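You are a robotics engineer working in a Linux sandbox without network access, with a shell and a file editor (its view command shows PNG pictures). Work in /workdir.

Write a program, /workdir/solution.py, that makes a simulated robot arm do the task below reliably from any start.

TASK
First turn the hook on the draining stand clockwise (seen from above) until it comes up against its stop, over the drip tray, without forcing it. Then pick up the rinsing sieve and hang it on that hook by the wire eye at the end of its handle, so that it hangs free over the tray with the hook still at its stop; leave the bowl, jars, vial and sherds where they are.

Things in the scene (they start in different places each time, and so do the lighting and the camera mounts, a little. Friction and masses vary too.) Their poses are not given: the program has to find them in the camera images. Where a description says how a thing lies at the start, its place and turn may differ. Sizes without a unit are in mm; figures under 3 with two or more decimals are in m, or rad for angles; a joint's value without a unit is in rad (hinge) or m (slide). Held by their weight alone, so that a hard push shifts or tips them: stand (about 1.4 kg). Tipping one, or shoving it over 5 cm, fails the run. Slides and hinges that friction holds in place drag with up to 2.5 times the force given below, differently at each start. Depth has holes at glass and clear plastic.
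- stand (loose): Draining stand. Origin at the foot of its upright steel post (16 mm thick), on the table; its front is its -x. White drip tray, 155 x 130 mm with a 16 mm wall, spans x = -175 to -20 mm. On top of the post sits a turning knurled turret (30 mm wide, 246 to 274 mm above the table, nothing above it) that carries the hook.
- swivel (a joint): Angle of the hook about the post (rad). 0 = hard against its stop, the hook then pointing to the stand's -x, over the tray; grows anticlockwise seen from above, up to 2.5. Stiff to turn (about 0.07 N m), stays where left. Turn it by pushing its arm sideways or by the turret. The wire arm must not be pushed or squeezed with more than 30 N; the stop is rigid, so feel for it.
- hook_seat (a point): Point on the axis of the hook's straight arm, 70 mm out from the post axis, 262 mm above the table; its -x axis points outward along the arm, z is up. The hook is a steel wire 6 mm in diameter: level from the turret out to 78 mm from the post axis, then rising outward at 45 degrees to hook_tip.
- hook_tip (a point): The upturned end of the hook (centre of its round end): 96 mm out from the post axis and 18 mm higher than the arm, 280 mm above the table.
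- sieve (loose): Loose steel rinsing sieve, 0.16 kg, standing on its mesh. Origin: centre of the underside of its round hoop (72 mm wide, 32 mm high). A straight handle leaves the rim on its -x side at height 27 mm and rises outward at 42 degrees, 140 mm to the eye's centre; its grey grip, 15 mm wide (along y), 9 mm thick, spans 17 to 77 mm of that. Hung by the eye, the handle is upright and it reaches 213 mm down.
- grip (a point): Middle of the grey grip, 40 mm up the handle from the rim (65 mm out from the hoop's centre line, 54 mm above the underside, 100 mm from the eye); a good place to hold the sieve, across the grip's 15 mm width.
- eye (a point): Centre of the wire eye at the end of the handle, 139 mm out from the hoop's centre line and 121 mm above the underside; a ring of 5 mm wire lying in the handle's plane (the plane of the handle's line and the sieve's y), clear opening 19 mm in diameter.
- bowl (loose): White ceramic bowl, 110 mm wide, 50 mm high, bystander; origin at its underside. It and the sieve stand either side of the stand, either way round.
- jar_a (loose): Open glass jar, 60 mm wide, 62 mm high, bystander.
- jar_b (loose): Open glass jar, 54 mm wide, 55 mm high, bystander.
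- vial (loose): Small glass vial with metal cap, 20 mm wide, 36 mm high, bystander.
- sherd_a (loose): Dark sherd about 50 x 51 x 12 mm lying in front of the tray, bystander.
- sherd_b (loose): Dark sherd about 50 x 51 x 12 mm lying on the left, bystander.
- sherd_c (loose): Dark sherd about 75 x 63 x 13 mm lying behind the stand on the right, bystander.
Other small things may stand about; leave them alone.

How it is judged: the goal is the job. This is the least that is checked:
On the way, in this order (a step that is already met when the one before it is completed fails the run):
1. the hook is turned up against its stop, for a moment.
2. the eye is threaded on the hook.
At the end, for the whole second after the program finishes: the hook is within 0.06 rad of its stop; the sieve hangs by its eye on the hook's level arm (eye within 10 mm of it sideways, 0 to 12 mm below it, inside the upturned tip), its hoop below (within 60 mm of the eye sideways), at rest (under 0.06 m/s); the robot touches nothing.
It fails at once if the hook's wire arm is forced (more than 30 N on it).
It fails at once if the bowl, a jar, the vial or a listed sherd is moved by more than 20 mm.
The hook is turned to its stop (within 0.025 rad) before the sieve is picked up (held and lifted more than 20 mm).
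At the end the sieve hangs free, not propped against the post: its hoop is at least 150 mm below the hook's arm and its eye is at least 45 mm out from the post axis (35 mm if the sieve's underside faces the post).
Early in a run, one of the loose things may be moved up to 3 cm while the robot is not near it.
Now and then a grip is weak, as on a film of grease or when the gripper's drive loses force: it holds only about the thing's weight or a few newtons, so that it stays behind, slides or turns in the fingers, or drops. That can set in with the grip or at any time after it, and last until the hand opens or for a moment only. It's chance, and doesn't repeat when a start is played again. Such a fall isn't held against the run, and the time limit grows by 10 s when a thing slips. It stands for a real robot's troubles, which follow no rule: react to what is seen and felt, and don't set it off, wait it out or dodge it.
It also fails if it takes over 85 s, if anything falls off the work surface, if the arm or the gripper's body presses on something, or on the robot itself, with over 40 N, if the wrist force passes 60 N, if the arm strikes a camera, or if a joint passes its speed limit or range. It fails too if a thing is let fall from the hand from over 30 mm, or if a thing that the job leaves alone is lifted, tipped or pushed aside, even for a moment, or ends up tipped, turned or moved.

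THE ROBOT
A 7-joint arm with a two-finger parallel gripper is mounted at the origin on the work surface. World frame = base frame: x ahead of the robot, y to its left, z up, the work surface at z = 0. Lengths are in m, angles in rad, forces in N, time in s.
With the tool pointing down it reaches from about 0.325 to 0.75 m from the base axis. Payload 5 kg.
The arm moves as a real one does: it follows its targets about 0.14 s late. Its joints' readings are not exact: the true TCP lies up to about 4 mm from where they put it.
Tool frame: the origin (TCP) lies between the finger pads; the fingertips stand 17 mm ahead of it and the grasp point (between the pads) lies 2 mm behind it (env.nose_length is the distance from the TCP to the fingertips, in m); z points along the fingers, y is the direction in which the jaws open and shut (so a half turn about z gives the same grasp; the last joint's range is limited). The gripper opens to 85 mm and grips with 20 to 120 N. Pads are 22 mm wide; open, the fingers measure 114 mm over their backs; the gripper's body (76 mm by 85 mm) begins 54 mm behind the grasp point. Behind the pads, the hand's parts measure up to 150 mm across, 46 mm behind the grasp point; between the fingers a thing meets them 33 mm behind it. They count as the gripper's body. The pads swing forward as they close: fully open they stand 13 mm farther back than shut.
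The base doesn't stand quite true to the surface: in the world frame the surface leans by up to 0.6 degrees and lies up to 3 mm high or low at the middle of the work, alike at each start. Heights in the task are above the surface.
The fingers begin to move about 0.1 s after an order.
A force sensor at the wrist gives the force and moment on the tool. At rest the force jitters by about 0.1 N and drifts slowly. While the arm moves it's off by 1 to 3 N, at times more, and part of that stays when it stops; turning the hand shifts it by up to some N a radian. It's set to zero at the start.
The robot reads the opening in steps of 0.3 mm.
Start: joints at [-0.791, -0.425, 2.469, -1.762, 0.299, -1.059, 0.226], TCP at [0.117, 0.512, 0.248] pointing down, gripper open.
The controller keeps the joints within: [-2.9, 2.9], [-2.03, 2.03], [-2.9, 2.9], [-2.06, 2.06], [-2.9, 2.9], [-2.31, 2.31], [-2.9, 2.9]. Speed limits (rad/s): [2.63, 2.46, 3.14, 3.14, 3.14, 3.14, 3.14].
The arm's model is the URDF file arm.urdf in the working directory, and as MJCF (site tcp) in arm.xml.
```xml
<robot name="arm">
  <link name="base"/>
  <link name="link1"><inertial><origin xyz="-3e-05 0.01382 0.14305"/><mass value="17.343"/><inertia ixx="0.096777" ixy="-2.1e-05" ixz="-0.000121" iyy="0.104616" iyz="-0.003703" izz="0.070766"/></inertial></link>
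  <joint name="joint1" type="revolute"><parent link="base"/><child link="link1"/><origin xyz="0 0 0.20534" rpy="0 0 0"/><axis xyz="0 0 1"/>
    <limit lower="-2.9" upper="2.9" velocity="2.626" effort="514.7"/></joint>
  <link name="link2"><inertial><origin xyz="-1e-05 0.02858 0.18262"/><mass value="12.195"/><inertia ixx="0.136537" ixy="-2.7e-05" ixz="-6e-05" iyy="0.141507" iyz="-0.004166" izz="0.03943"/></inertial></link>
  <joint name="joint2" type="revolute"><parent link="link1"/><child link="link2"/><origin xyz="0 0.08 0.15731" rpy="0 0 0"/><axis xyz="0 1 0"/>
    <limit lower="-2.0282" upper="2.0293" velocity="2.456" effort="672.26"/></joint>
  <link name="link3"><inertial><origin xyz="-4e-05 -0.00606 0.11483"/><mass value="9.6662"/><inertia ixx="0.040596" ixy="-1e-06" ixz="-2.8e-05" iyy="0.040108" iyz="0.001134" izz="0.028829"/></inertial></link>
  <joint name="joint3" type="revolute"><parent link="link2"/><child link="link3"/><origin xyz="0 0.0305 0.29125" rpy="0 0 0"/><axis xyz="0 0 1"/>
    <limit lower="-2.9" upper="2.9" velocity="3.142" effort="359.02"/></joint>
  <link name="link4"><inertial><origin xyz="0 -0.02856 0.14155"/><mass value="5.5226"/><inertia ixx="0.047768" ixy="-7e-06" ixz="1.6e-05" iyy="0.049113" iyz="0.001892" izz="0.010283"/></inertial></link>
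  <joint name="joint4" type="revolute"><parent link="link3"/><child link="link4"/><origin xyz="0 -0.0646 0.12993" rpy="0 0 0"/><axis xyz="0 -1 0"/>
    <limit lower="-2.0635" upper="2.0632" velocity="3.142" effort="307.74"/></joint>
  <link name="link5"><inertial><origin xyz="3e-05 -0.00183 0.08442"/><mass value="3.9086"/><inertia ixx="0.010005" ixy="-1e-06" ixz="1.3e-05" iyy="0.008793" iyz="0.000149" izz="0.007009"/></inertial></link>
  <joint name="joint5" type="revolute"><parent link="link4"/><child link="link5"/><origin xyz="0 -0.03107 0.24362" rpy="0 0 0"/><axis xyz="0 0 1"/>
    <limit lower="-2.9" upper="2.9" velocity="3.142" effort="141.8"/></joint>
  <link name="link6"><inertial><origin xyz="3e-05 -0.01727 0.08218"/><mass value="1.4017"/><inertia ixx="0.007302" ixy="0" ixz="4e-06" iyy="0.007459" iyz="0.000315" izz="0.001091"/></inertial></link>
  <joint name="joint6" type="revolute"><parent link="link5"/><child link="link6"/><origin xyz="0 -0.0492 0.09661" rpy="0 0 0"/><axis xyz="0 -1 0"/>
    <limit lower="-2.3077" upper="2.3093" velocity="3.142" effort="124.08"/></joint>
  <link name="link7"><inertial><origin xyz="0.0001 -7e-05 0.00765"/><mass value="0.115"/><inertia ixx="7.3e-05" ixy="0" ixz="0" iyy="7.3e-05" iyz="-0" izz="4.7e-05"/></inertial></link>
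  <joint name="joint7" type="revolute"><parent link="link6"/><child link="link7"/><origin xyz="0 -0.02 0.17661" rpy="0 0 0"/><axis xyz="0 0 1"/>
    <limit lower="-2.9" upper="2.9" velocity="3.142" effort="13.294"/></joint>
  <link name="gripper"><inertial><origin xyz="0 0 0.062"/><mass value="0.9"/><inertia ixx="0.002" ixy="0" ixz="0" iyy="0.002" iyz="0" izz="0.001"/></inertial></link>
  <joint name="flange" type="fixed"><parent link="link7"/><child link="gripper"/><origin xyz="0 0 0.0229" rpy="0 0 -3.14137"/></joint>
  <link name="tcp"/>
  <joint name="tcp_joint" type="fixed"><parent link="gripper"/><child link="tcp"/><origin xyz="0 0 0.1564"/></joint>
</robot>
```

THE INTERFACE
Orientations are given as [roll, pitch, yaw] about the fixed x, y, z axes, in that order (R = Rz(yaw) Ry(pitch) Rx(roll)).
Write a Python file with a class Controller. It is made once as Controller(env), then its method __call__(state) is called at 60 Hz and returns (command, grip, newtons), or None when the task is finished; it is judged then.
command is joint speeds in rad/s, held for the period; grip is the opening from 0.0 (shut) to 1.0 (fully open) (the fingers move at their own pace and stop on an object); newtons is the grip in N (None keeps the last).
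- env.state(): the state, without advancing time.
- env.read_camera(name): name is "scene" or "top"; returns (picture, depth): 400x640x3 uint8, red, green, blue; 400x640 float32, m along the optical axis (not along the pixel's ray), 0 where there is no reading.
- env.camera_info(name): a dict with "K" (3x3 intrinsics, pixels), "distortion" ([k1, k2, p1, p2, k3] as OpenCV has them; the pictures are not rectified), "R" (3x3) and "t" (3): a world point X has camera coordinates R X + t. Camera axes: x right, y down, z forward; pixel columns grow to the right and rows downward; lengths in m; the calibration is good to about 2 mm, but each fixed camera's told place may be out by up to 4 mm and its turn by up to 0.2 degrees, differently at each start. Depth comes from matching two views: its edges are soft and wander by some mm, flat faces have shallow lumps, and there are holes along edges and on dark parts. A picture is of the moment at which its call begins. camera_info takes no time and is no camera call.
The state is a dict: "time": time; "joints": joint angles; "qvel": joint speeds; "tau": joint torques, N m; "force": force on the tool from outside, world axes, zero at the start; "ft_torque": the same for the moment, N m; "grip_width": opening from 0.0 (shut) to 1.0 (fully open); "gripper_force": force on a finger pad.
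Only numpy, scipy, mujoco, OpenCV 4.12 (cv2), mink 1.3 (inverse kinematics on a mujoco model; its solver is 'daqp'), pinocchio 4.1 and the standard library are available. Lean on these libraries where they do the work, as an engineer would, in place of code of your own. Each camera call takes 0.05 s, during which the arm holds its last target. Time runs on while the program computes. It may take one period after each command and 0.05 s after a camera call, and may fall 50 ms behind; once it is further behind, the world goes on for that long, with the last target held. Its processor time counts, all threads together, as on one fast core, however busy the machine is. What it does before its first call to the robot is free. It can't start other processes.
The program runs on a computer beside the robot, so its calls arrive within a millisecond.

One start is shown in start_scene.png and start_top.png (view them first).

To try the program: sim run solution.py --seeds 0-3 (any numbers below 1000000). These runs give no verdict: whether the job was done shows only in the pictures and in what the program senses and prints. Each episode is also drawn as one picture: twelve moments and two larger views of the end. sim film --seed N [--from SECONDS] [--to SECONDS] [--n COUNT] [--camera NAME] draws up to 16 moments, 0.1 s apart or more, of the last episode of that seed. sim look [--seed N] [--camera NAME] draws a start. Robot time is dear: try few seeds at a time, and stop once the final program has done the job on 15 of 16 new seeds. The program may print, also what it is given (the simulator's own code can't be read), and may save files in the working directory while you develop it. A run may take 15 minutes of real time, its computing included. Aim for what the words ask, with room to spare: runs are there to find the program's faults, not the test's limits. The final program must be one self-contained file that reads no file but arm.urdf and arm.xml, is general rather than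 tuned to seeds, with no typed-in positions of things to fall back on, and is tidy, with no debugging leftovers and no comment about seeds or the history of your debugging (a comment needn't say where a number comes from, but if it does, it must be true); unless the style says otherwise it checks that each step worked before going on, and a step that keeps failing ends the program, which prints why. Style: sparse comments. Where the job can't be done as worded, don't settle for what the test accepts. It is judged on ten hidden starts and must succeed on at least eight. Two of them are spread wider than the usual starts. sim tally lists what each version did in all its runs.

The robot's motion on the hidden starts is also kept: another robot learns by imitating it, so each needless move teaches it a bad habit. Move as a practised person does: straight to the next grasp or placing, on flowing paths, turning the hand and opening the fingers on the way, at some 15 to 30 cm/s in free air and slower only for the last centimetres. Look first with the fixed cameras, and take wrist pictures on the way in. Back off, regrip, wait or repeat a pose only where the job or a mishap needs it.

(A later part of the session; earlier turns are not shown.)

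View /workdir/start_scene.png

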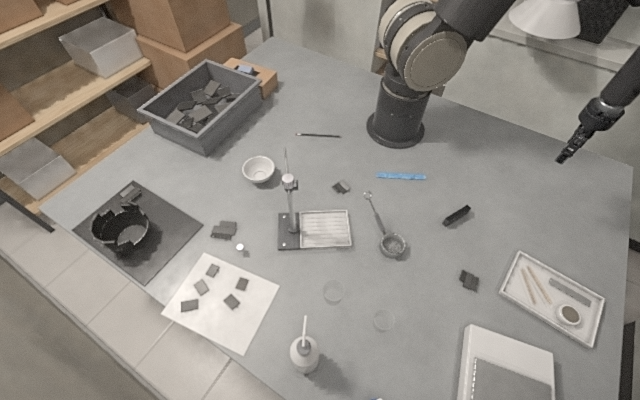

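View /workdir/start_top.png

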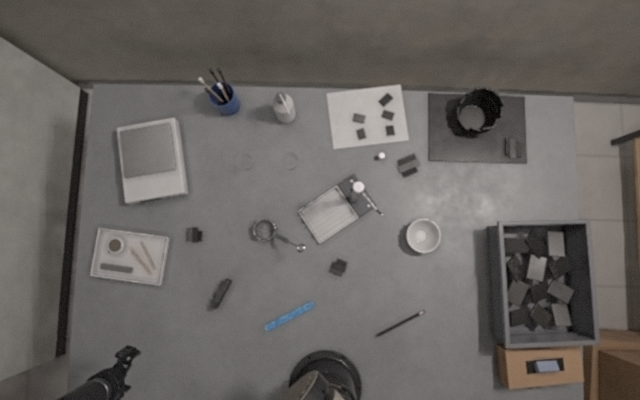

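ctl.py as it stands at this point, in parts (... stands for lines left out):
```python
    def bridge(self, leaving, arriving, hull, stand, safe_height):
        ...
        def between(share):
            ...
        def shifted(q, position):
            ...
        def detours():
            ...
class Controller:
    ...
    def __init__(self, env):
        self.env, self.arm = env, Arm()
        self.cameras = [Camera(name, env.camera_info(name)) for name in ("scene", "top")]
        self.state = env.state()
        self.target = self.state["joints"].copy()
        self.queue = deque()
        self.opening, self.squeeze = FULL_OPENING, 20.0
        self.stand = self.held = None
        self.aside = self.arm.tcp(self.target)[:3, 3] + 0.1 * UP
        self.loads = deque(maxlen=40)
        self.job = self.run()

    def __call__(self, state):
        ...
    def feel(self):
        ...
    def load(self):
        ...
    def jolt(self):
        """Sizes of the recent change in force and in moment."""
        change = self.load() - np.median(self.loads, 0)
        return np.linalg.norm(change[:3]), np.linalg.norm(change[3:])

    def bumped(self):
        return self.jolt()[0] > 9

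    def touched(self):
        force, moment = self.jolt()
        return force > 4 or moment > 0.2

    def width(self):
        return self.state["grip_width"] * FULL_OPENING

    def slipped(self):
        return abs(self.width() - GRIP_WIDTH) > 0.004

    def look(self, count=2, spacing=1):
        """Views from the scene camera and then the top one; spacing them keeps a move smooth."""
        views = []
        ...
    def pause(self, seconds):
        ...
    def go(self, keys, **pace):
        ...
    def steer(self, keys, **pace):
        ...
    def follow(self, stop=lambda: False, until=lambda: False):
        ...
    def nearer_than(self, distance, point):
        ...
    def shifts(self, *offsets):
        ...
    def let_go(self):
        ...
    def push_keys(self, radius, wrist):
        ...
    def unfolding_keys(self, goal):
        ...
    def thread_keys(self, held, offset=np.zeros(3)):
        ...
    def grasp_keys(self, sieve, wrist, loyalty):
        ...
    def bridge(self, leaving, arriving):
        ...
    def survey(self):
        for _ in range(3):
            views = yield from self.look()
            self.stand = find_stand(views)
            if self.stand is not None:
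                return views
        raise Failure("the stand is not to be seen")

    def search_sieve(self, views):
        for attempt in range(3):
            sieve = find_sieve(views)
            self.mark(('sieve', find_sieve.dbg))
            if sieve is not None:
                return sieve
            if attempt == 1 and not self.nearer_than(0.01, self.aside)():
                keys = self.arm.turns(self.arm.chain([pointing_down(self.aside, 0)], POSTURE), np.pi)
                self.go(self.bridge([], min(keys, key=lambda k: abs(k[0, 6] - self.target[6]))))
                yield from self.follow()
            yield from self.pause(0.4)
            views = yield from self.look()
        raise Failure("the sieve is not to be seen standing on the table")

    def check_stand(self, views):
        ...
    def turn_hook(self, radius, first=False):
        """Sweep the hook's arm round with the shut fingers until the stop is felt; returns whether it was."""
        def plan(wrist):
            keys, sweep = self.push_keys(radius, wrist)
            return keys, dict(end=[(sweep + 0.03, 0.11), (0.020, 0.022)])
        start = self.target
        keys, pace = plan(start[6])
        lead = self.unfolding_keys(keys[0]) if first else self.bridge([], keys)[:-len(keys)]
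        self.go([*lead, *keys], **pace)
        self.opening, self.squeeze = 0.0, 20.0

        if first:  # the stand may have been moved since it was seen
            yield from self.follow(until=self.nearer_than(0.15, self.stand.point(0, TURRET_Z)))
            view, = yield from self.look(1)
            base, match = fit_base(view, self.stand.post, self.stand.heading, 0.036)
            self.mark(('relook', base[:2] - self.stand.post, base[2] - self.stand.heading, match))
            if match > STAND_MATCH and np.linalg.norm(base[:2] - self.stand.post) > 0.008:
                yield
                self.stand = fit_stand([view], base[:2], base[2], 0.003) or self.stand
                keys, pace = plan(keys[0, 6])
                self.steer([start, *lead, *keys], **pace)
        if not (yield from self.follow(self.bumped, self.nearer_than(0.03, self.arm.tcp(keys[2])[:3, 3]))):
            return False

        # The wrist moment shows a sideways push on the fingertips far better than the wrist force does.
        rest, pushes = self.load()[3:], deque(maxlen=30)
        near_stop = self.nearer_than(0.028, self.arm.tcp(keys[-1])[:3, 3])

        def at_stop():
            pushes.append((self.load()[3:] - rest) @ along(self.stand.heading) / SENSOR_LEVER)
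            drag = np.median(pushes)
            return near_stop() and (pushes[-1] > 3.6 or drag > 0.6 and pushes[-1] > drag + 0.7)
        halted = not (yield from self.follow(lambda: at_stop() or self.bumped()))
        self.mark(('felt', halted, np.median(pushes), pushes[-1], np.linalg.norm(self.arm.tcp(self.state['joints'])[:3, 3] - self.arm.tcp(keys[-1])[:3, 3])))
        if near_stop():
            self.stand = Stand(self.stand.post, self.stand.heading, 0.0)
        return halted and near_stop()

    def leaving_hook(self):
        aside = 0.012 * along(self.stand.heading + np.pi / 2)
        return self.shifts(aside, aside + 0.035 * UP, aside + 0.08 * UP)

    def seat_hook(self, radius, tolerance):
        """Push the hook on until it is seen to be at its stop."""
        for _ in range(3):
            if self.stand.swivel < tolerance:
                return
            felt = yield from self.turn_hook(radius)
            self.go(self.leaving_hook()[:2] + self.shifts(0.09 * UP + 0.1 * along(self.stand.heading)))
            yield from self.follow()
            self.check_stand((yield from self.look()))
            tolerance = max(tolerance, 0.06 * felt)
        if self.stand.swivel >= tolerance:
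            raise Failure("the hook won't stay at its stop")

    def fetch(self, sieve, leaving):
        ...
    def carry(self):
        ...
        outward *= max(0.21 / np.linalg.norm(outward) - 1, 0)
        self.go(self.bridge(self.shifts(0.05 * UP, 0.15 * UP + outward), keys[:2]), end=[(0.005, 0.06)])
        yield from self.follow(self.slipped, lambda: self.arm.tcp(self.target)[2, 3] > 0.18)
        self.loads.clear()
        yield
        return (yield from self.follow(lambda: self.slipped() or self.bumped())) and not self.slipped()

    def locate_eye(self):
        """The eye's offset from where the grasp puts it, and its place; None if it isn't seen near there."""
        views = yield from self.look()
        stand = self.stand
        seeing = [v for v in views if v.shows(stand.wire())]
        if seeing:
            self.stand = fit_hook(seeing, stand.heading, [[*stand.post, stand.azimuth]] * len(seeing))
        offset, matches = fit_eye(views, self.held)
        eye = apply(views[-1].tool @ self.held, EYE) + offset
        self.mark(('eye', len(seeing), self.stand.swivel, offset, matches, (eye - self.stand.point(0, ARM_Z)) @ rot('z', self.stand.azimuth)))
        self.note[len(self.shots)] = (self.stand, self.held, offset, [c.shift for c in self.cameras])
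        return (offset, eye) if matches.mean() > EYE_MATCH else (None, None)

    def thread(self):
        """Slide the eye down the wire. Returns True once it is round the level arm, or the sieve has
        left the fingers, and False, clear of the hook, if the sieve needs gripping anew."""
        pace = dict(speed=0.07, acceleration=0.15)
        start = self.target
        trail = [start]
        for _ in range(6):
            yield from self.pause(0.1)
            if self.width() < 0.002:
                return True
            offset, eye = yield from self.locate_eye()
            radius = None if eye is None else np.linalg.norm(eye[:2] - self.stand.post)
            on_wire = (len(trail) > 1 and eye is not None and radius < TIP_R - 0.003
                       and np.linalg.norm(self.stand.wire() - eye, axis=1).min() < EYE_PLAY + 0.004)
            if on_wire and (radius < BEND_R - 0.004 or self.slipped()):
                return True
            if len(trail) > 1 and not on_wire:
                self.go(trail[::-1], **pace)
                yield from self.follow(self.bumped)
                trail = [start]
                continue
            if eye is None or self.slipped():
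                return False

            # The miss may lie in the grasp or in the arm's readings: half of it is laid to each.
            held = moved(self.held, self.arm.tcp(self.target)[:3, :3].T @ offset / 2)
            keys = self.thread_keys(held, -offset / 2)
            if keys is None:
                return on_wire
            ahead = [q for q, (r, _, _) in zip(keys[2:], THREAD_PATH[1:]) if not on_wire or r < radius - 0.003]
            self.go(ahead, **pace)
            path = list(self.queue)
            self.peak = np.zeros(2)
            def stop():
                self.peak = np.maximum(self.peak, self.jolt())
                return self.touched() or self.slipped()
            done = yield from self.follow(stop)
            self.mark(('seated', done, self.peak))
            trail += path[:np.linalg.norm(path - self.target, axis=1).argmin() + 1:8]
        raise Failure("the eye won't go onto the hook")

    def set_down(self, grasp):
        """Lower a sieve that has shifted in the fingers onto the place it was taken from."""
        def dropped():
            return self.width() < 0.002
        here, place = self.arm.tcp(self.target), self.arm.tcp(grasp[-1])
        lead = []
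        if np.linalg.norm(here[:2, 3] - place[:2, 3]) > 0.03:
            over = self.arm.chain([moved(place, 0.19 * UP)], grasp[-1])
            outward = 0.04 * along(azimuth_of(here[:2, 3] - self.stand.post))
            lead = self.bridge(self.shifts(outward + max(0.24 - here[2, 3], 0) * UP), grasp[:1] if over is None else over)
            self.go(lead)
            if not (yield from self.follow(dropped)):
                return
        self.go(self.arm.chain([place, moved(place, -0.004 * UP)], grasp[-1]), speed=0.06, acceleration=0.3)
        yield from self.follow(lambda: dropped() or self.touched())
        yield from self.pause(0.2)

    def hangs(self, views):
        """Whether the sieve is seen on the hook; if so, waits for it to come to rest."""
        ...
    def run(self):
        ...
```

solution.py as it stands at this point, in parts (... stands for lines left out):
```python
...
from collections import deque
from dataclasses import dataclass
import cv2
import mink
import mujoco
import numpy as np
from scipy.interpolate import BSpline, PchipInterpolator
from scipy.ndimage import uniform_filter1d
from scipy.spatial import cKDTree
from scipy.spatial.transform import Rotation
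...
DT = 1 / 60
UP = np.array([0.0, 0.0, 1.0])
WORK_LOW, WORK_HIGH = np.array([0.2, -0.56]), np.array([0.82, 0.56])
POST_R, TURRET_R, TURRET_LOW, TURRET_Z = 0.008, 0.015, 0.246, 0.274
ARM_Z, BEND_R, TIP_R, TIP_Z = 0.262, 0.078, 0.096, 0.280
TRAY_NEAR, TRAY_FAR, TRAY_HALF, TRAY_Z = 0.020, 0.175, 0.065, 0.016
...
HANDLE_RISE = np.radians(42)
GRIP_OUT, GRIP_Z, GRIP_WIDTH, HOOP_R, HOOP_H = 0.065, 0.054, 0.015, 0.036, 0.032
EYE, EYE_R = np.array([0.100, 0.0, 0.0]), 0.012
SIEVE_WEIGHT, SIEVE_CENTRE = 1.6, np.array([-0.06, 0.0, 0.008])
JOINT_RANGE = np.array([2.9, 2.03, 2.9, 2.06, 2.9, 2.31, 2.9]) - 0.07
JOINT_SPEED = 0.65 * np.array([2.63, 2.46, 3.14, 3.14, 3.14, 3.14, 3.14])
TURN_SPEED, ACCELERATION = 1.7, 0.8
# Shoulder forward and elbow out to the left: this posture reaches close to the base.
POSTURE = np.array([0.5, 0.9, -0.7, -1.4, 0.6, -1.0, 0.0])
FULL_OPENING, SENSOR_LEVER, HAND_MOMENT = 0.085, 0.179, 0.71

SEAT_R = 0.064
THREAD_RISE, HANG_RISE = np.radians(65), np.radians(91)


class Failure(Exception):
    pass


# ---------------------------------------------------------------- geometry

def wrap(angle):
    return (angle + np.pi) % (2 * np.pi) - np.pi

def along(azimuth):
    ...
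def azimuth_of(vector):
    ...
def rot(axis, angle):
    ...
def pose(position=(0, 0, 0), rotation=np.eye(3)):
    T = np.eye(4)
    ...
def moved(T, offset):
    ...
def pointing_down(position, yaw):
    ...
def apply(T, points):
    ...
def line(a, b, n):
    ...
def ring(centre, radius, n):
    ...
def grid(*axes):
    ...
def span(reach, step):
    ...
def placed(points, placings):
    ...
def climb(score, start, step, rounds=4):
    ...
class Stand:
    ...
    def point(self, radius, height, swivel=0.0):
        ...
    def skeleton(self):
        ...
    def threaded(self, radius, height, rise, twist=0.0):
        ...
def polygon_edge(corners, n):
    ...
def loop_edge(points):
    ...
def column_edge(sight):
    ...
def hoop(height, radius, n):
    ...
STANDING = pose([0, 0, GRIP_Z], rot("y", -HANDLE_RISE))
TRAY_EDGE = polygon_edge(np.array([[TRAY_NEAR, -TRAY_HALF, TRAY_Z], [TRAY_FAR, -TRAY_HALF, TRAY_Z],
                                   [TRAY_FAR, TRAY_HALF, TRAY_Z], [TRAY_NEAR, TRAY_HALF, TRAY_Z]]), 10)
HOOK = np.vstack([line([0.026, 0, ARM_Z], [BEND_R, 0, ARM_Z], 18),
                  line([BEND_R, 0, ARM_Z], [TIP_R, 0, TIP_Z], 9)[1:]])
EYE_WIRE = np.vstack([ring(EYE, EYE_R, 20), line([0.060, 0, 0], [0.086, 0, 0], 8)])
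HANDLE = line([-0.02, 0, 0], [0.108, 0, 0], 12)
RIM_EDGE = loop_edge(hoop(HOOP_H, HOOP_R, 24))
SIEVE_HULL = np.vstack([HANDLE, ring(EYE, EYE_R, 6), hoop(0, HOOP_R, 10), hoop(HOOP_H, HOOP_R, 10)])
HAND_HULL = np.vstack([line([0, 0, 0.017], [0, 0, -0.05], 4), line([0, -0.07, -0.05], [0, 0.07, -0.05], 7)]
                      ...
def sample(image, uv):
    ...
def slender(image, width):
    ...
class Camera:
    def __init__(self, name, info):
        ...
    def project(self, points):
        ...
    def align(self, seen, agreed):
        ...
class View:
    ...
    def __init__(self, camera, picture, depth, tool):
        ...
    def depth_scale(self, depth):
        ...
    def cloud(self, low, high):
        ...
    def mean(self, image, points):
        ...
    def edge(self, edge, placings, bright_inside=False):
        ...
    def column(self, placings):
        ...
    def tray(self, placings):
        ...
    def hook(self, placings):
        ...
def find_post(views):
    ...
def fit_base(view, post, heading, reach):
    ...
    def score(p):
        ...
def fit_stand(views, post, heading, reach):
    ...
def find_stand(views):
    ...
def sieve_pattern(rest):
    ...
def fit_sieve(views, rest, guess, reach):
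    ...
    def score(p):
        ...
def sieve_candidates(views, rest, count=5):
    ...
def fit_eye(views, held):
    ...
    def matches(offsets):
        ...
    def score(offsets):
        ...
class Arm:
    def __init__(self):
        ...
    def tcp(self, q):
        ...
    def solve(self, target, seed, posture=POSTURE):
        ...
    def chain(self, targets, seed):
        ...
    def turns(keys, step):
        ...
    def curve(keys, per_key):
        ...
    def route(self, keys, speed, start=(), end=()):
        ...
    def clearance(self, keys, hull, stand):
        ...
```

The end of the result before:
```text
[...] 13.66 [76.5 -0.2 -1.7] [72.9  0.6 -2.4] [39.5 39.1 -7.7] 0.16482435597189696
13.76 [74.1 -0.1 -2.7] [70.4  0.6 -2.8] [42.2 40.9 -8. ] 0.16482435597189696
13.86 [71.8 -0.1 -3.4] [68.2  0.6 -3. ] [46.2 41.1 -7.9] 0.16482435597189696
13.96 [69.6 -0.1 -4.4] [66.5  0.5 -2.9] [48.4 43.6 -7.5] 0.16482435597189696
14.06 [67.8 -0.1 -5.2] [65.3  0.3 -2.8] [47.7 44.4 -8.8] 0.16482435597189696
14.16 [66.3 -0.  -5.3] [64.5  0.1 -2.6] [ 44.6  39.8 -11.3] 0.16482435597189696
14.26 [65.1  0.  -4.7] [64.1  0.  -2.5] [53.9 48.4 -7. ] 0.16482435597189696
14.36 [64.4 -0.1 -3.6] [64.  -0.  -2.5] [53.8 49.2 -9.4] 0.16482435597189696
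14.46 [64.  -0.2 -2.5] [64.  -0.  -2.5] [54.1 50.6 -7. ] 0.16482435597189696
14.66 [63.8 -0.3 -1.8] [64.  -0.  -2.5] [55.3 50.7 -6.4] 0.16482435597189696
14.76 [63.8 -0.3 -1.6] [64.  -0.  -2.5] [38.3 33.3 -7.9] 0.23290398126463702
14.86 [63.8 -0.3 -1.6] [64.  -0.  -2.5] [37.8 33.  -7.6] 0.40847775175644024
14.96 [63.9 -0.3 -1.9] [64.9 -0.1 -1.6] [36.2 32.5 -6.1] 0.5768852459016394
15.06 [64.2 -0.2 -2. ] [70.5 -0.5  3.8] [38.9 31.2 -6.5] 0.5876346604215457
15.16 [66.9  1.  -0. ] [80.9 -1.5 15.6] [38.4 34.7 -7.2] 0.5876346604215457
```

```bash
cd /workdir; python3 - <<'E'
def R(a,b):
    global s
    assert s.count(a)>=1,a
    s=s.replace(a,b)
s=open('head.py').read()
R("np.radians(91)","np.radians(93)")
R('''    (BEND_R + 0.010, ARM_Z + 0.010, 0.1), (BEND_R + 0.001, ARM_Z + 0.001, 0.4),
    (BEND_R - 0.007, ARM_Z - 0.001, 0.75), (SEAT_R, ARM_Z - 0.0025, 1)]
''','''    (BEND_R + 0.010, ARM_Z + 0.010, 0.1), (BEND_R + 0.001, ARM_Z + 0.002, 0.45),
    (BEND_R - 0.007, ARM_Z + 0.001, 0.85), (SEAT_R, ARM_Z, 1), (SEAT_R, ARM_Z - 0.004, 1), (SEAT_R, ARM_Z - 0.013, 1)]
''')
R("0.6, 1.2, 0.25, 1.5","0.6, 1.25, 0.3, 1.4"); R("0.072, 0.090, 0.015, 0.064","0.080, 0.090, 0.016, 0.064")
R("> points[:, 2] + 0.07) < 0.2","> points[:, 2] + 0.07) < 0.35")
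R('''        self.rising = self.lofty * (cv2.dilate(cv2.medianBlur(self.height, 3), np.ones((5, 5), np.uint8)) < 0.16)
''','''        self.tall = (cv2.dilate(cv2.medianBlur(self.height, 3), np.ones((5, 5), np.uint8)) > 0.16).astype(np.float32)
        self.rising = self.lofty * (1 - self.tall)
''')
R('''def sieve_candidates(views, count):
    """The placings on the table that look most like the standing sieve."""''','''def sieve_candidates(views, stand, count):
    """The placings within the hand's reach that look most like the standing sieve."""''')
R('''            layers[level] = [v.project(plane) for v in views]
        layer = sum((sample(getattr(v, name), uv) - float(value)) ** 2 for v, uv in zip(views, layers[level]))
''','''            layers[level] = [(v, uv, sample(v.tall, uv) > 0.5) for v in views for uv in [v.project(plane)]]
        layer = sum(np.where(hidden, 0.2, (sample(getattr(v, name), uv) - float(value)) ** 2)
                    for v, uv, hidden in layers[level])
''')
R('''    least, found = misfits.min(0), []
''','''    least, found = misfits.min(0), []
    places = grid(*[axis[pad:-pad] for axis in axes]).reshape(nx, ny, 2)
    least[(np.linalg.norm(places, axis=2) > 0.78) | (np.linalg.norm(places - stand.post, axis=2) < 0.07)] = np.inf
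''')
R("np.array([axes[0][i + pad], axes[1][j + pad], yaws[misfits[:, i, j].argmin()]])","np.append(places[i, j], yaws[misfits[:, i, j].argmin()])")
R("def find_sieve(views):","def find_sieve(views, stand):"); R("sieve_candidates(views, 4)","sieve_candidates(views, stand, 4)")
open('head.py','w').write(s)

s=open('ctl.py').read()
R('''        """Sizes of the recent change in force and in moment."""
        change = self.load() - np.median(self.loads, 0)
        return np.linalg.norm(change[:3]), np.linalg.norm(change[3:])

    def bumped(self):
        return self.jolt()[0] > 9

    def touched(self):
        force, moment = self.jolt()
        return force > 4 or moment > 0.2
''','''        """The recent change in force and in moment."""
        return np.split(self.load() - np.median(self.loads, 0), 2)

    def bumped(self):
        return np.linalg.norm(self.jolt()[0]) > 9

    def touched(self):
        force, moment = self.jolt()
        return np.linalg.norm(force) > 4 or np.linalg.norm(moment) > 0.12

    def push_on(self, point, wire):
        """The direction, across a wire, in which something has just pushed on a point of the sieve."""
        tool = self.arm.tcp(self.state["joints"])
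        lever = point - apply(tool, -SENSOR_LEVER * UP)
        equations = np.vstack([np.cross(np.eye(3), lever), 0.2 * wire])
        force = np.linalg.lstsq(equations, np.append(self.jolt()[1], 0), rcond=None)[0]
        return force / np.linalg.norm(force)
''')
R('''    def slipped(self):''','''    def dropped(self):
        return self.width() < 0.002

    def slipped(self):''')
R("abs(self.width() - GRIP_WIDTH) > 0.004","abs(self.width() - GRIP_WIDTH) > 0.0035")
R("sieve = find_sieve(views)","sieve = find_sieve(views, self.stand)")
R("[(sweep + 0.03, 0.11), (0.020, 0.022)]","[(sweep + 0.03, 0.10), (0.021, 0.022)]")
a=s.index("        # The wrist moment shows"); b=s.index("    def leaving_hook")
s=s[:a]+'''        # The wrist moment shows a sideways push on the fingertips far better than the wrist force does.
        rest, pushes = self.load()[3:], deque([0.0] * 24, maxlen=24)
        near_stop = self.nearer_than(0.022, self.arm.tcp(keys[-1])[:3, 3])

        def at_stop():
            finger = self.arm.tcp(self.state["joints"])[:2, 3] - self.stand.post
            hook = along(azimuth_of(finger) - FINGER_TO_WIRE / radius)
            pushes.append((self.load()[3:] - rest) @ hook / (SENSOR_LEVER + 0.012))
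            drag = list(pushes)[:-6]
            return near_stop() and (pushes[-1] > 3.0 or min(drag) > 0.4 and pushes[-1] > max(drag) + 0.5)
        halted = not (yield from self.follow(lambda: at_stop() or self.bumped()))
        self.mark(('felt', halted, np.array(pushes)[[0, 8, 16, 20, 23]], np.linalg.norm(self.arm.tcp(self.state['joints'])[:3, 3] - self.arm.tcp(keys[-1])[:3, 3])))
        if near_stop():
            self.stand = Stand(self.stand.post, self.stand.heading, 0.0)
        return halted and near_stop()

'''+s[b:]
a=s.index("    def seat_hook"); b=s.index("    def carry")
s=s[:a]+'''    def hook_is_home(self):
        """Whether the hook is seen at its stop; sight gets more leeway once the stop has been felt."""
        return self.stand.swivel < (0.045 if self.stop_felt else 0.02)

    def seat_hook(self, radius):
        for _ in range(3):
            self.stop_felt = yield from self.turn_hook(radius)
            self.go(self.leaving_hook()[:2] + self.shifts(0.09 * UP + 0.1 * along(self.stand.heading)))
            yield from self.follow()
            self.check_stand((yield from self.look()))
            if self.hook_is_home():
                return
        raise Failure("the hook won't go to its stop")

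    def fetch(self, sieve, leaving):
        """Go and grip the sieve, looking again at it and at the hook on the way.

        Returns the grasp's keys, or None if the sieve wasn't gripped or the hook is not at its stop."""
        start, keys = self.target, self.grasp_keys(sieve, self.target[6], 0.6)
        lead = self.bridge(leaving, keys)[:-len(keys)]
        pace = dict(end=[(0.005, 0.05)])
        self.go([*lead, *keys], **pace)
        yield from self.follow(until=self.nearer_than(0.25, sieve[:3, 3]))
        self.opening = 0.055
        for distance in (0.21, 0.13):
            yield from self.follow(until=self.nearer_than(distance, sieve[:3, 3]))
            views = yield from self.look(spacing=6)
            self.check_stand(views)
            yield
            seen, match = refit_sieve(views, sieve)
            self.mark(('resieve', seen is not None and (seen[:2, 3] - sieve[:2, 3], azimuth_of(seen[:3, 0]) - azimuth_of(sieve[:3, 0])), match))
            if match > SIEVE_MATCH:
                break
        if match <= SIEVE_MATCH or not self.hook_is_home():
            self.go(self.shifts(0.05 * UP))
            yield from self.follow()
            return None
        if np.abs(apply(seen, SIEVE_HULL) - apply(sieve, SIEVE_HULL)).max() > 0.005:
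            yield
            sieve, keys = seen, self.grasp_keys(seen, keys[0, 6], 10)
            self.steer([start, *lead, *keys], **pace)

        if (yield from self.follow(self.bumped, lambda: len(self.queue) < 4)):
            self.opening, self.squeeze = 0.0, 60.0
            for _ in range(45):
                yield
                if self.state["gripper_force"] > 40:
                    break
            yield from self.pause(0.08)
            self.mark(('grip', self.width(), self.state["gripper_force"]))
            if not self.slipped():
                self.held = np.linalg.inv(self.arm.tcp(self.state["joints"])) @ sieve
                return keys
        yield from self.let_go()
        return None

'''+s[b:]
a=s.index("    def locate_eye"); b=s.index("    def set_down")
s=s[:a]+'''    def locate_eye(self):
        """The eye's offset from where the grasp puts it, measured against the hook; None if it isn't near there."""
        views = yield from self.look()
        stand = self.stand
        seeing = [v for v in views if v.shows(stand.wire())]
        if seeing:
            self.stand = fit_hook(seeing, stand.heading, [[*stand.post, stand.azimuth]] * len(seeing))
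        offset, matches = fit_eye(views, self.held)
        self.mark(('eye', len(seeing), round(self.stand.swivel, 3), offset, matches))
        self.note[len(self.shots)] = (self.stand, self.held, offset, [c.shift for c in self.cameras])
        return offset if matches.min() > EYE_MATCH else None

    def slide_on(self, offset, aim, trail):
        """Slide the eye down the wire until its weight is felt to rest on the level arm; returns whether it does.

        Each touch on the way moves aim away from it. The joint targets passed are added to trail."""
        # The offset may lie in the grasp or in the arm's readings: half of it is laid to each.
        held = moved(self.held, self.arm.tcp(self.target)[:3, :3].T @ offset / 2)
        radius = np.inf
        for _ in range(5):
            keys = self.thread_keys(held, aim - offset / 2)
            if keys is None:
                return False
            self.go([q for q, (r, _, _) in zip(keys[2:], THREAD_PATH[1:]) if r < max(radius - 0.002, SEAT_R + 0.001)],
                    end=[(0.011, 0.014)], **THREAD_PACE)
            path = list(self.queue)
            unhindered = yield from self.follow(lambda: self.touched() or self.slipped())
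            trail += path[:np.linalg.norm(path - self.target, axis=1).argmin():8]
            eye = apply(self.arm.tcp(self.state["joints"]) @ held, EYE) + offset / 2 - aim
            self.mark(('touch', not unhindered, (eye - self.stand.point(0, ARM_Z)) @ rot('z', self.stand.azimuth), self.jolt()))
            if unhindered or self.slipped():
                return False
            radius = np.linalg.norm(eye[:2] - self.stand.post)
            push = self.push_on(eye, along(self.stand.azimuth) + UP * (radius > BEND_R))
            self.mark(('push', push @ rot('z', self.stand.azimuth)))
            if radius < SEAT_R + 0.003 and push[2] > 0.3:
                return True
            aim += 0.0025 * push
            if radius > TIP_R - 0.002:
                return False
            self.go(self.shifts(0.0025 * push), **THREAD_PACE)
            yield from self.follow()
            yield from self.pause(0.2)
            self.loads.clear()
            yield
        return False

    def thread(self):
        """Returns True once the eye rests on the hook, and False, clear of it, if the sieve needs gripping anew."""
        aim, before = np.zeros(3), np.zeros(3)
        for _ in range(3):
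            yield from self.pause(0.1)
            offset = yield from self.locate_eye()
            if offset is None or self.slipped():
                return False
            if np.linalg.norm(offset - before) > 0.003:
                aim[:] = 0
            trail, before = [self.target], offset
            if (yield from self.slide_on(offset, aim, trail)):
                return True
            yield from self.pause(0.25)
            if self.dropped():
                return False
            self.go(trail[::-1], **THREAD_PACE)
            yield from self.follow(lambda: self.bumped() or self.dropped())
        return False

'''+s[b:]
R('''        def dropped():
            return self.width() < 0.002
''',''); R("follow(dropped)","follow(self.dropped)"); R("lambda: dropped()","lambda: self.dropped()")
a=s.index("    def hangs")
s=s[:a]+'''    def await_rest(self, hoop_now):
        """Wait until the hanging sieve's hoop hardly moves over half a swing."""
        places = [hoop_now]
        for _ in range(60):
            yield from self.pause(0.08)
            view, = yield from self.look(1)
            places.append(fit_hanging(view, self.stand)[0])
            self.mark(('swing', fit_hanging.dbg))
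            if len(places) > 3 and np.linalg.norm(np.ptp(places[-4:], axis=0)) < 0.009:
                return
        raise Failure("the sieve hangs on the hook but keeps swinging")

    def run(self):
        views = yield from self.survey()
        self.mark(('survey', self.stand))
        sieve = yield from self.search_sieve(views)
        self.stop_felt = yield from self.turn_hook(PUSH_R, first=True)
        leaving = self.leaving_hook()
        for _ in range(4):
            grasp = yield from self.fetch(sieve, leaving)
            if grasp is not None:
                threaded = (yield from self.carry()) and (yield from self.thread())
                self.mark(('threaded', threaded, self.width()))
                if not threaded and not self.dropped():
                    yield from self.set_down(grasp)
                yield from self.let_go()
            views = yield from self.look()
            self.check_stand(views)
            hoop_now, match = fit_hanging(views[0], self.stand)
            self.mark(('hanging', match, fit_hanging.dbg))
            if match > HANGING_MATCH:
                if not self.hook_is_home():
                    yield from self.seat_hook(NUDGE_R)
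                yield from self.await_rest(hoop_now)
                print("The sieve hangs on the hook.")
                return
            if not self.hook_is_home():
                yield from self.seat_hook(PUSH_R)
                views = yield from self.look()
            sieve, leaving = (yield from self.search_sieve(views, sieve)), []
        raise Failure("the sieve could not be gripped and hung in four tries")
'''
R('''    def search_sieve(self, views):
        for attempt in range(3):
            sieve = find_sieve(views, self.stand)
''','''    def search_sieve(self, views, last=None):
        for attempt in range(3):
            sieve = find_sieve(views, self.stand, last)
''')
R("        self.stand = self.held = None\n","        self.stand, self.held, self.stop_felt = None, None, False\n")
open('ctl.py','w').write(s)
s=open('head.py').read()
R("def find_sieve(views, stand):","def refit_sieve(views, sieve):\n    return fit_sieve(views, [*sieve[:2, 3], azimuth_of(sieve[:3, 0])], 0.035)\n\n\ndef find_sieve(views, stand, last=None):")
R("    sieve, match = max(fits","    if last is not None:\n        fits.append(refit_sieve(views, last))\n    sieve, match = max(fits")
R("\n\nclass Failure","THREAD_PACE = dict(speed=0.07, acceleration=0.17)\n\n\nclass Failure")
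open('head.py','w').write(s)
E
cat head.py ctl.py tail.py > dev.py; sim run dev.py --seeds 2-5
```

```text
seed 2: ran (17.88 s, 0.2 s of it while the program computed)
  peaks (forces smoothed over 0.04 s; joint_speed as a share of its limit): {'wrist_N': 15.37, 'joint_speed': 0.41}
  printed:
    The sieve hangs on the hook.
    log L66669
    0.20 ('survey', Stand(post=([ 0.531 , -0.1685]), heading=(1.845154949397785), swivel=(1.6300000000000001)))
    0.20 ('sieve', [(([0.5965, 0.2125]), (1.53)), (([ 0.442, -0.246]), (1.22)), (([ 0.478 , -0.2355]), (0.99)), (([ 0.569, -0.362]), (0.81))])
    3.18 ('relook', ([0.0086, 0.0255]), (0.0), (0.9891835684444501))
    6.28 ('felt', True, ([1.9335, 2.0249, 2.0291, 2.04  , 3.0312]), (0.014380885735276553))
    8.10 ('stand', 2, Stand(post=([ 0.5398, -0.1422]), heading=(1.8301549493977851), swivel=(0.03000000000000025)), [(0.91), (0.87)], [(0.053), (0.008)])
    8.12 ('resieve', (([ 0.   , -0.002]), (0.007500000000000062)), (1.6478665173285831))
    9.75 ('grip', 0.014314637002341922, 55.6246109562926)
    11.97 ('eye', 2, (0.02), ([ 0.006 ,  0.0024, -0.0009]), ([0.5401, 0.5839], dtype=float32))
    14.83 ('touch', True, ([ 0.0642, -0.0005, -0.0089]), [([-0.1504,  0.0726,  3.1655]), ([-0.4298, -0.1125,  0.0209])])
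    14.83 ('push', ([-0.    , -0.0393,  0.9992]))
    14.83 ('threaded', True, 0.013705503512880563)
    16.13 ('stand', 2, Stand(post=([ 0.5398, -0.1426]), heading=(1.841852731086112), swivel=(0.010000000000000009)), [(0.87), (0.79)], [(0.032), (-0.012)])
    16.13 ('hanging', (2.103767548620008), ([0.064, 0.014, 0.026, 0.11 ]))
    16.28 ('swing', ([0.0645, 0.01  , 0.026 , 0.11  ]))
    16.43 ('swing', ([0.0625, 0.022 , 0.038 , 0.2   ]))
    16.58 ('swing', ([0.0635, 0.014 , 0.018 , 0.11  ]))
seed 3: ran (19.51 s, 0.33 s of it while the program computed)
  peaks (forces smoothed over 0.04 s; joint_speed as a share of its limit): {'wrist_N': 16.34, 'joint_speed': 0.45}
  printed:
    The sieve hangs on the hook.
    log L89711
    0.21 ('survey', Stand(post=([ 0.6335, -0.1304]), heading=(2.1347002445652743), swivel=(1.04875)))
    0.21 ('sieve', [(([ 0.5125, -0.3365]), (1.41)), (([ 0.53 , -0.327]), (1.15)), (([ 0.449, -0.371]), (0.98)), (([ 0.58 , -0.177]), (1.02))])
    3.31 ('relook', ([0.0004, 0.    ]), (-0.003750000000000142), (0.7849258270019012))
    5.92 ('felt', True, ([1.6281, 1.6519, 1.592 , 1.5577, 2.2458]), (0.012364240546432951))
    7.58 ('stand', 2, Stand(post=([ 0.6343, -0.1303]), heading=(2.137807370753605), swivel=(0.025000000000000355)), [(0.83), (0.7)], [(0.015), (0.035)])
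    7.59 ('resieve', (([-0.016 ,  0.0015]), (-0.04750000000000032)), (1.0690647680208363))
    7.99 ('stand', 2, Stand(post=([ 0.6331, -0.1308]), heading=(2.128952575658868), swivel=(0.021250000000000213)), [(0.81), (0.76)], [(0.03), (0.013)])
    8.01 ('resieve', (([-0.017 ,  0.0035]), (-0.09249999999999936)), (1.164731025883095))
    8.74 ('stand', 2, Stand(post=([ 0.6332, -0.1306]), heading=(2.1292167717845354), swivel=(0.025000000000000355)), [(0.79), (0.76)], [(0.035), (0.015)])
    8.74 ('hanging', (0.7360794943394846), ([ 0.053, -0.086,  0.068, -0.78 ]))
    8.74 ('sieve', [(([ 0.4975, -0.3365]), (1.57)), (([ 0.488, -0.342]), (1.41)), (([ 0.539, -0.511]), (1.01)), (([ 0.408 , -0.3905]), (1.45)), (([ 0.498 , -0.3365]), (1.56))])
    9.07 ('stand', 2, Stand(post=([ 0.633 , -0.1306]), heading=(2.1257848416006326), swivel=(0.027500000000000302)), [(0.79), (0.76)], [(0.038), (0.018)])
    9.09 ('resieve', (([0.0005, 0.0005]), (0.0)), (1.6056376917650903))
    10.59 ('grip', 0.013096370023419205, 60.26276707649231)
    13.57 ('eye', 2, (0.026), ([ 0.0077, -0.0073,  0.0009]), ([0.5326, 0.5719], dtype=float32))
    16.46 ('touch', True, ([ 0.0641, -0.0003, -0.0094]), [([-0.4385,  0.3039,  2.8149]), ([-0.3308, -0.2133,  0.0045])])
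    16.46 ('push', ([-0.    , -0.0099,  1.    ]))
    16.46 ('threaded', True, 0.013096370023419205)
    17.76 ('stand', 2, Stand(post=([ 0.6355, -0.1304]), heading=(2.1472561281077804), swivel=(0.018750000000000266)), [(0.73), (0.65)], [(0.052), (-0.015)])
    17.76 ('hanging', (2.177682385448421), ([0.0665, 0.014 , 0.008 , 0.06  ]))
    17.91 ('swing', ([0.0665, 0.008 , 0.008 , 0.06  ]))
    18.06 ('swing', ([0.0665, 0.    , 0.004 , 0.08  ]))
    18.21 ('swing', ([0.0665, 0.    , 0.008 , 0.09  ]))
seed 4: ran (25.87 s, 0.72 s of it while the program computed)
  peaks (forces smoothed over 0.04 s; joint_speed as a share of its limit): {'wrist_N': 4.58, 'joint_speed': 0.46}
  printed:
    Giving up: the sieve could not be gripped and hung in four tries
    log L57126
    0.21 ('survey', Stand(post=([0.5661, 0.0498]), heading=(1.837690003231451), swivel=(1.6275000000000004)))
    0.21 ('sieve', [(([ 0.533 , -0.3305]), (1.46)), (([0.4995, 0.028 ]), (1.13)), (([ 0.563, -0.309]), (1.12)), (([ 0.493, -0.369]), (1.16))])
    2.71 ('relook', ([-0.0008,  0.0019]), (0.006250000000000089), (0.8654534894498306))
    6.11 ('felt', True, ([1.9416, 1.858 , 1.9305, 1.8937, 2.7794]), (0.006770581966576602))
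    8.32 ('stand', 2, Stand(post=([0.5661, 0.0495]), heading=(1.8374362104111368), swivel=(0.004999999999999893)), [(0.84), (0.87)], [(0.02), (-0.01)])
    8.34 ('resieve', (([0.0275, 0.036 ]), (-0.08499999999999996)), (1.2431396266167687))
    8.78 ('stand', 2, Stand(post=([0.566 , 0.0497]), heading=(1.8374362104111368), swivel=(0.0)), [(0.86), (0.74)], [(0.015), (-0.015)])
    8.79 ('resieve', (([0.0155, 0.032 ]), (0.015000000000000124)), (1.5034458796555958))
    10.49 ('grip', 0.0, 0.0)
    11.93 ('stand', 2, Stand(post=([0.566 , 0.0497]), heading=(1.8368859315041435), swivel=(0.0)), [(0.86), (0.75)], [(0.012), (-0.012)])
    11.93 ('hanging', (0.7760928385547308), ([ 0.048, -0.114,  0.012, -0.42 ]))
    11.93 ('sieve', [(([ 0.5265, -0.3155]), (1.22)), (([0.422 , 0.0315]), (1.45)), (([ 0.5585, -0.2945]), (1.26)), (([0.397 , 0.0885]), (1.32)), (([ 0.559 , -0.2915]), (1.25))])
    13.19 ('stand', 2, Stand(post=([0.5671, 0.0501]), heading=(1.8481359315041435), swivel=(0.025000000000000133)), [(0.85), (0.54)], [(0.025)])
    13.21 ('resieve', (([-0.002 , -0.0015]), (-0.00749999999999984)), (1.6034206540961742))
    15.43 ('grip', 0.0, 0.0)
    16.86 ('stand', 2, Stand(post=([0.5667, 0.0498]), heading=(1.8488859576367647), swivel=(0.004999999999999893)), [(0.85), (0.67)], [(0.032), (-0.023)])
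    16.86 ('hanging', (0.8415429359894244), ([ 0.0495, -0.066 ,  0.084 , -0.78  ]))
    16.86 ('sieve', [(([ 0.526, -0.316]), (1.37)), (([0.4775, 0.016 ]), (0.98)), (([ 0.4475, -0.391 ]), (1.1)), (([0.4235, 0.031 ]), (1.51)), (([0.4195, 0.0085]), (1.56))])
    17.18 ('stand', 2, Stand(post=([0.5663, 0.0498]), heading=(1.840918332585478), swivel=(0.006250000000000089)), [(0.86), (0.68)], [(0.03), (-0.018)])
    17.20 ('resieve', (([-0.004 ,  0.0035]), (-0.07000000000000006)), (1.5591178515863298))
    19.20 ('grip', 0.0, 0.0)
    20.63 ('stand', 2, Stand(post=([0.5667, 0.0496]), heading=(1.8394520191950585), swivel=(0.010000000000000009)), [(0.86), (0.67)], [(0.032), (-0.012)])
    20.63 ('hanging', (0.8889220033139849), ([ 0.0505, -0.074 ,  0.084 , -0.78  ]))
    20.63 ('sieve', [(([ 0.529, -0.314]), (1.18)), (([0.423, 0.03 ]), (1.58)), (([0.393 , 0.0875]), (1.46)), (([ 0.4395, -0.4115]), (0.97)), (([ 0.4225, -0.001 ]), (1.53))])
    20.98 ('stand', 2, Stand(post=([0.5664, 0.0496]), heading=(1.8362002141653084), swivel=(0.007500000000000062)), [(0.86), (0.64)], [(0.025), (-0.01)])
    20.99 ('resieve', (([0.   , 0.001]), (-0.007500000000000062)), (1.5552689967522393))
    22.99 ('grip', 0.0, 0.0)
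    24.43 ('stand', 2, Stand(post=([0.5666, 0.0499]), heading=(1.8390555755120468), swivel=(0.012499999999999956)), [(0.85), (0.66)], [(0.04), (-0.015)])
    24.43 ('hanging', (0.8151122311136295), ([0.0695, 0.114 , 0.038 , 0.63  ]))
    24.43 ('sieve', [(([ 0.526 , -0.3155]), (1.17)), (([0.4205, 0.0335]), (1.49)), (([0.3925, 0.087 ]), (1.3)), (([0.4695, 0.024 ]), (0.94)), (([0.4205, 0.0335]), (1.49))])
seed 5: ran (18.98 s, 0.23 s of it while the program computed)
  peaks (forces smoothed over 0.04 s; joint_speed as a share of its limit): {'wrist_N': 14.1, 'joint_speed': 0.54}
  printed:
    The sieve hangs on the hook.
    log L73836
    0.20 ('survey', Stand(post=([ 0.6296, -0.035 ]), heading=(1.9599818879168878), swivel=(0.9724999999999999)))
    0.20 ('sieve', [(([ 0.465 , -0.4155]), (1.35)), (([0.5065, 0.3475]), (0.76)), (([ 0.5105, -0.479 ]), (0.84)), (([ 0.531, -0.563]), (0.79))])
    3.02 ('relook', ([-0.0015,  0.0015]), (0.018749999999999822), (0.9005070694695761))
    5.62 ('felt', True, ([1.653 , 1.5707, 1.4786, 1.4603, 2.728 ]), (0.01018202711617605))
    7.83 ('stand', 2, Stand(post=([ 0.6296, -0.035 ]), heading=(1.962795608445691), swivel=(-0.003750000000000142)), [(0.89), (0.94)], [(0.002), (-0.01)])
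    7.85 ('resieve', (([ 0.015, -0.011]), (0.1325)), (1.099616448074373))
    8.30 ('stand', 2, Stand(post=([ 0.6296, -0.035 ]), heading=(1.9615098211696234), swivel=(-0.0024999999999999467)), [(0.88), (0.96)], [(0.005), (-0.01)])
    8.32 ('resieve', (([ 0.0195, -0.01  ]), (-0.02249999999999997)), (1.3634489448509441))
    9.65 ('grip', 0.014314637002341922, 55.851708222180605)
    13.32 ('eye', 2, (-0.004), ([ 0.0026,  0.0013, -0.0014]), ([0.6571, 0.5836], dtype=float32))
    15.88 ('touch', True, ([ 0.064 , -0.0005, -0.004 ]), [([0.0287, 0.0795, 3.1248]), ([-0.3457, -0.1447,  0.0046])])
    15.88 ('push', ([ 0.    , -0.0104,  0.9999]))
    15.88 ('threaded', True, 0.013705503512880563)
    17.18 ('stand', 2, Stand(post=([ 0.6292, -0.0347]), heading=(1.9630971841344291), swivel=(-0.03125)), [(0.91), (0.94)], [(0.012), (-0.075)])
    17.18 ('hanging', (1.932500547809246), ([0.062, 0.008, 0.03 , 0.03 ]))
    17.33 ('swing', ([0.0625, 0.008 , 0.038 , 0.06  ]))
    17.48 ('swing', ([0.0625, 0.004 , 0.024 , 0.09  ]))
    17.63 ('swing', ([0.0615, 0.012 , 0.016 , 0.06  ]))
seed 2 drawn, picture: /workdir/pics/film_23_2.png
seed 3 drawn, picture: /workdir/pics/film_23_3.png
seed 4 drawn, picture: /workdir/pics/film_23_4.png
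seed 5 drawn, picture: /workdir/pics/film_23_5.png
4 run
```

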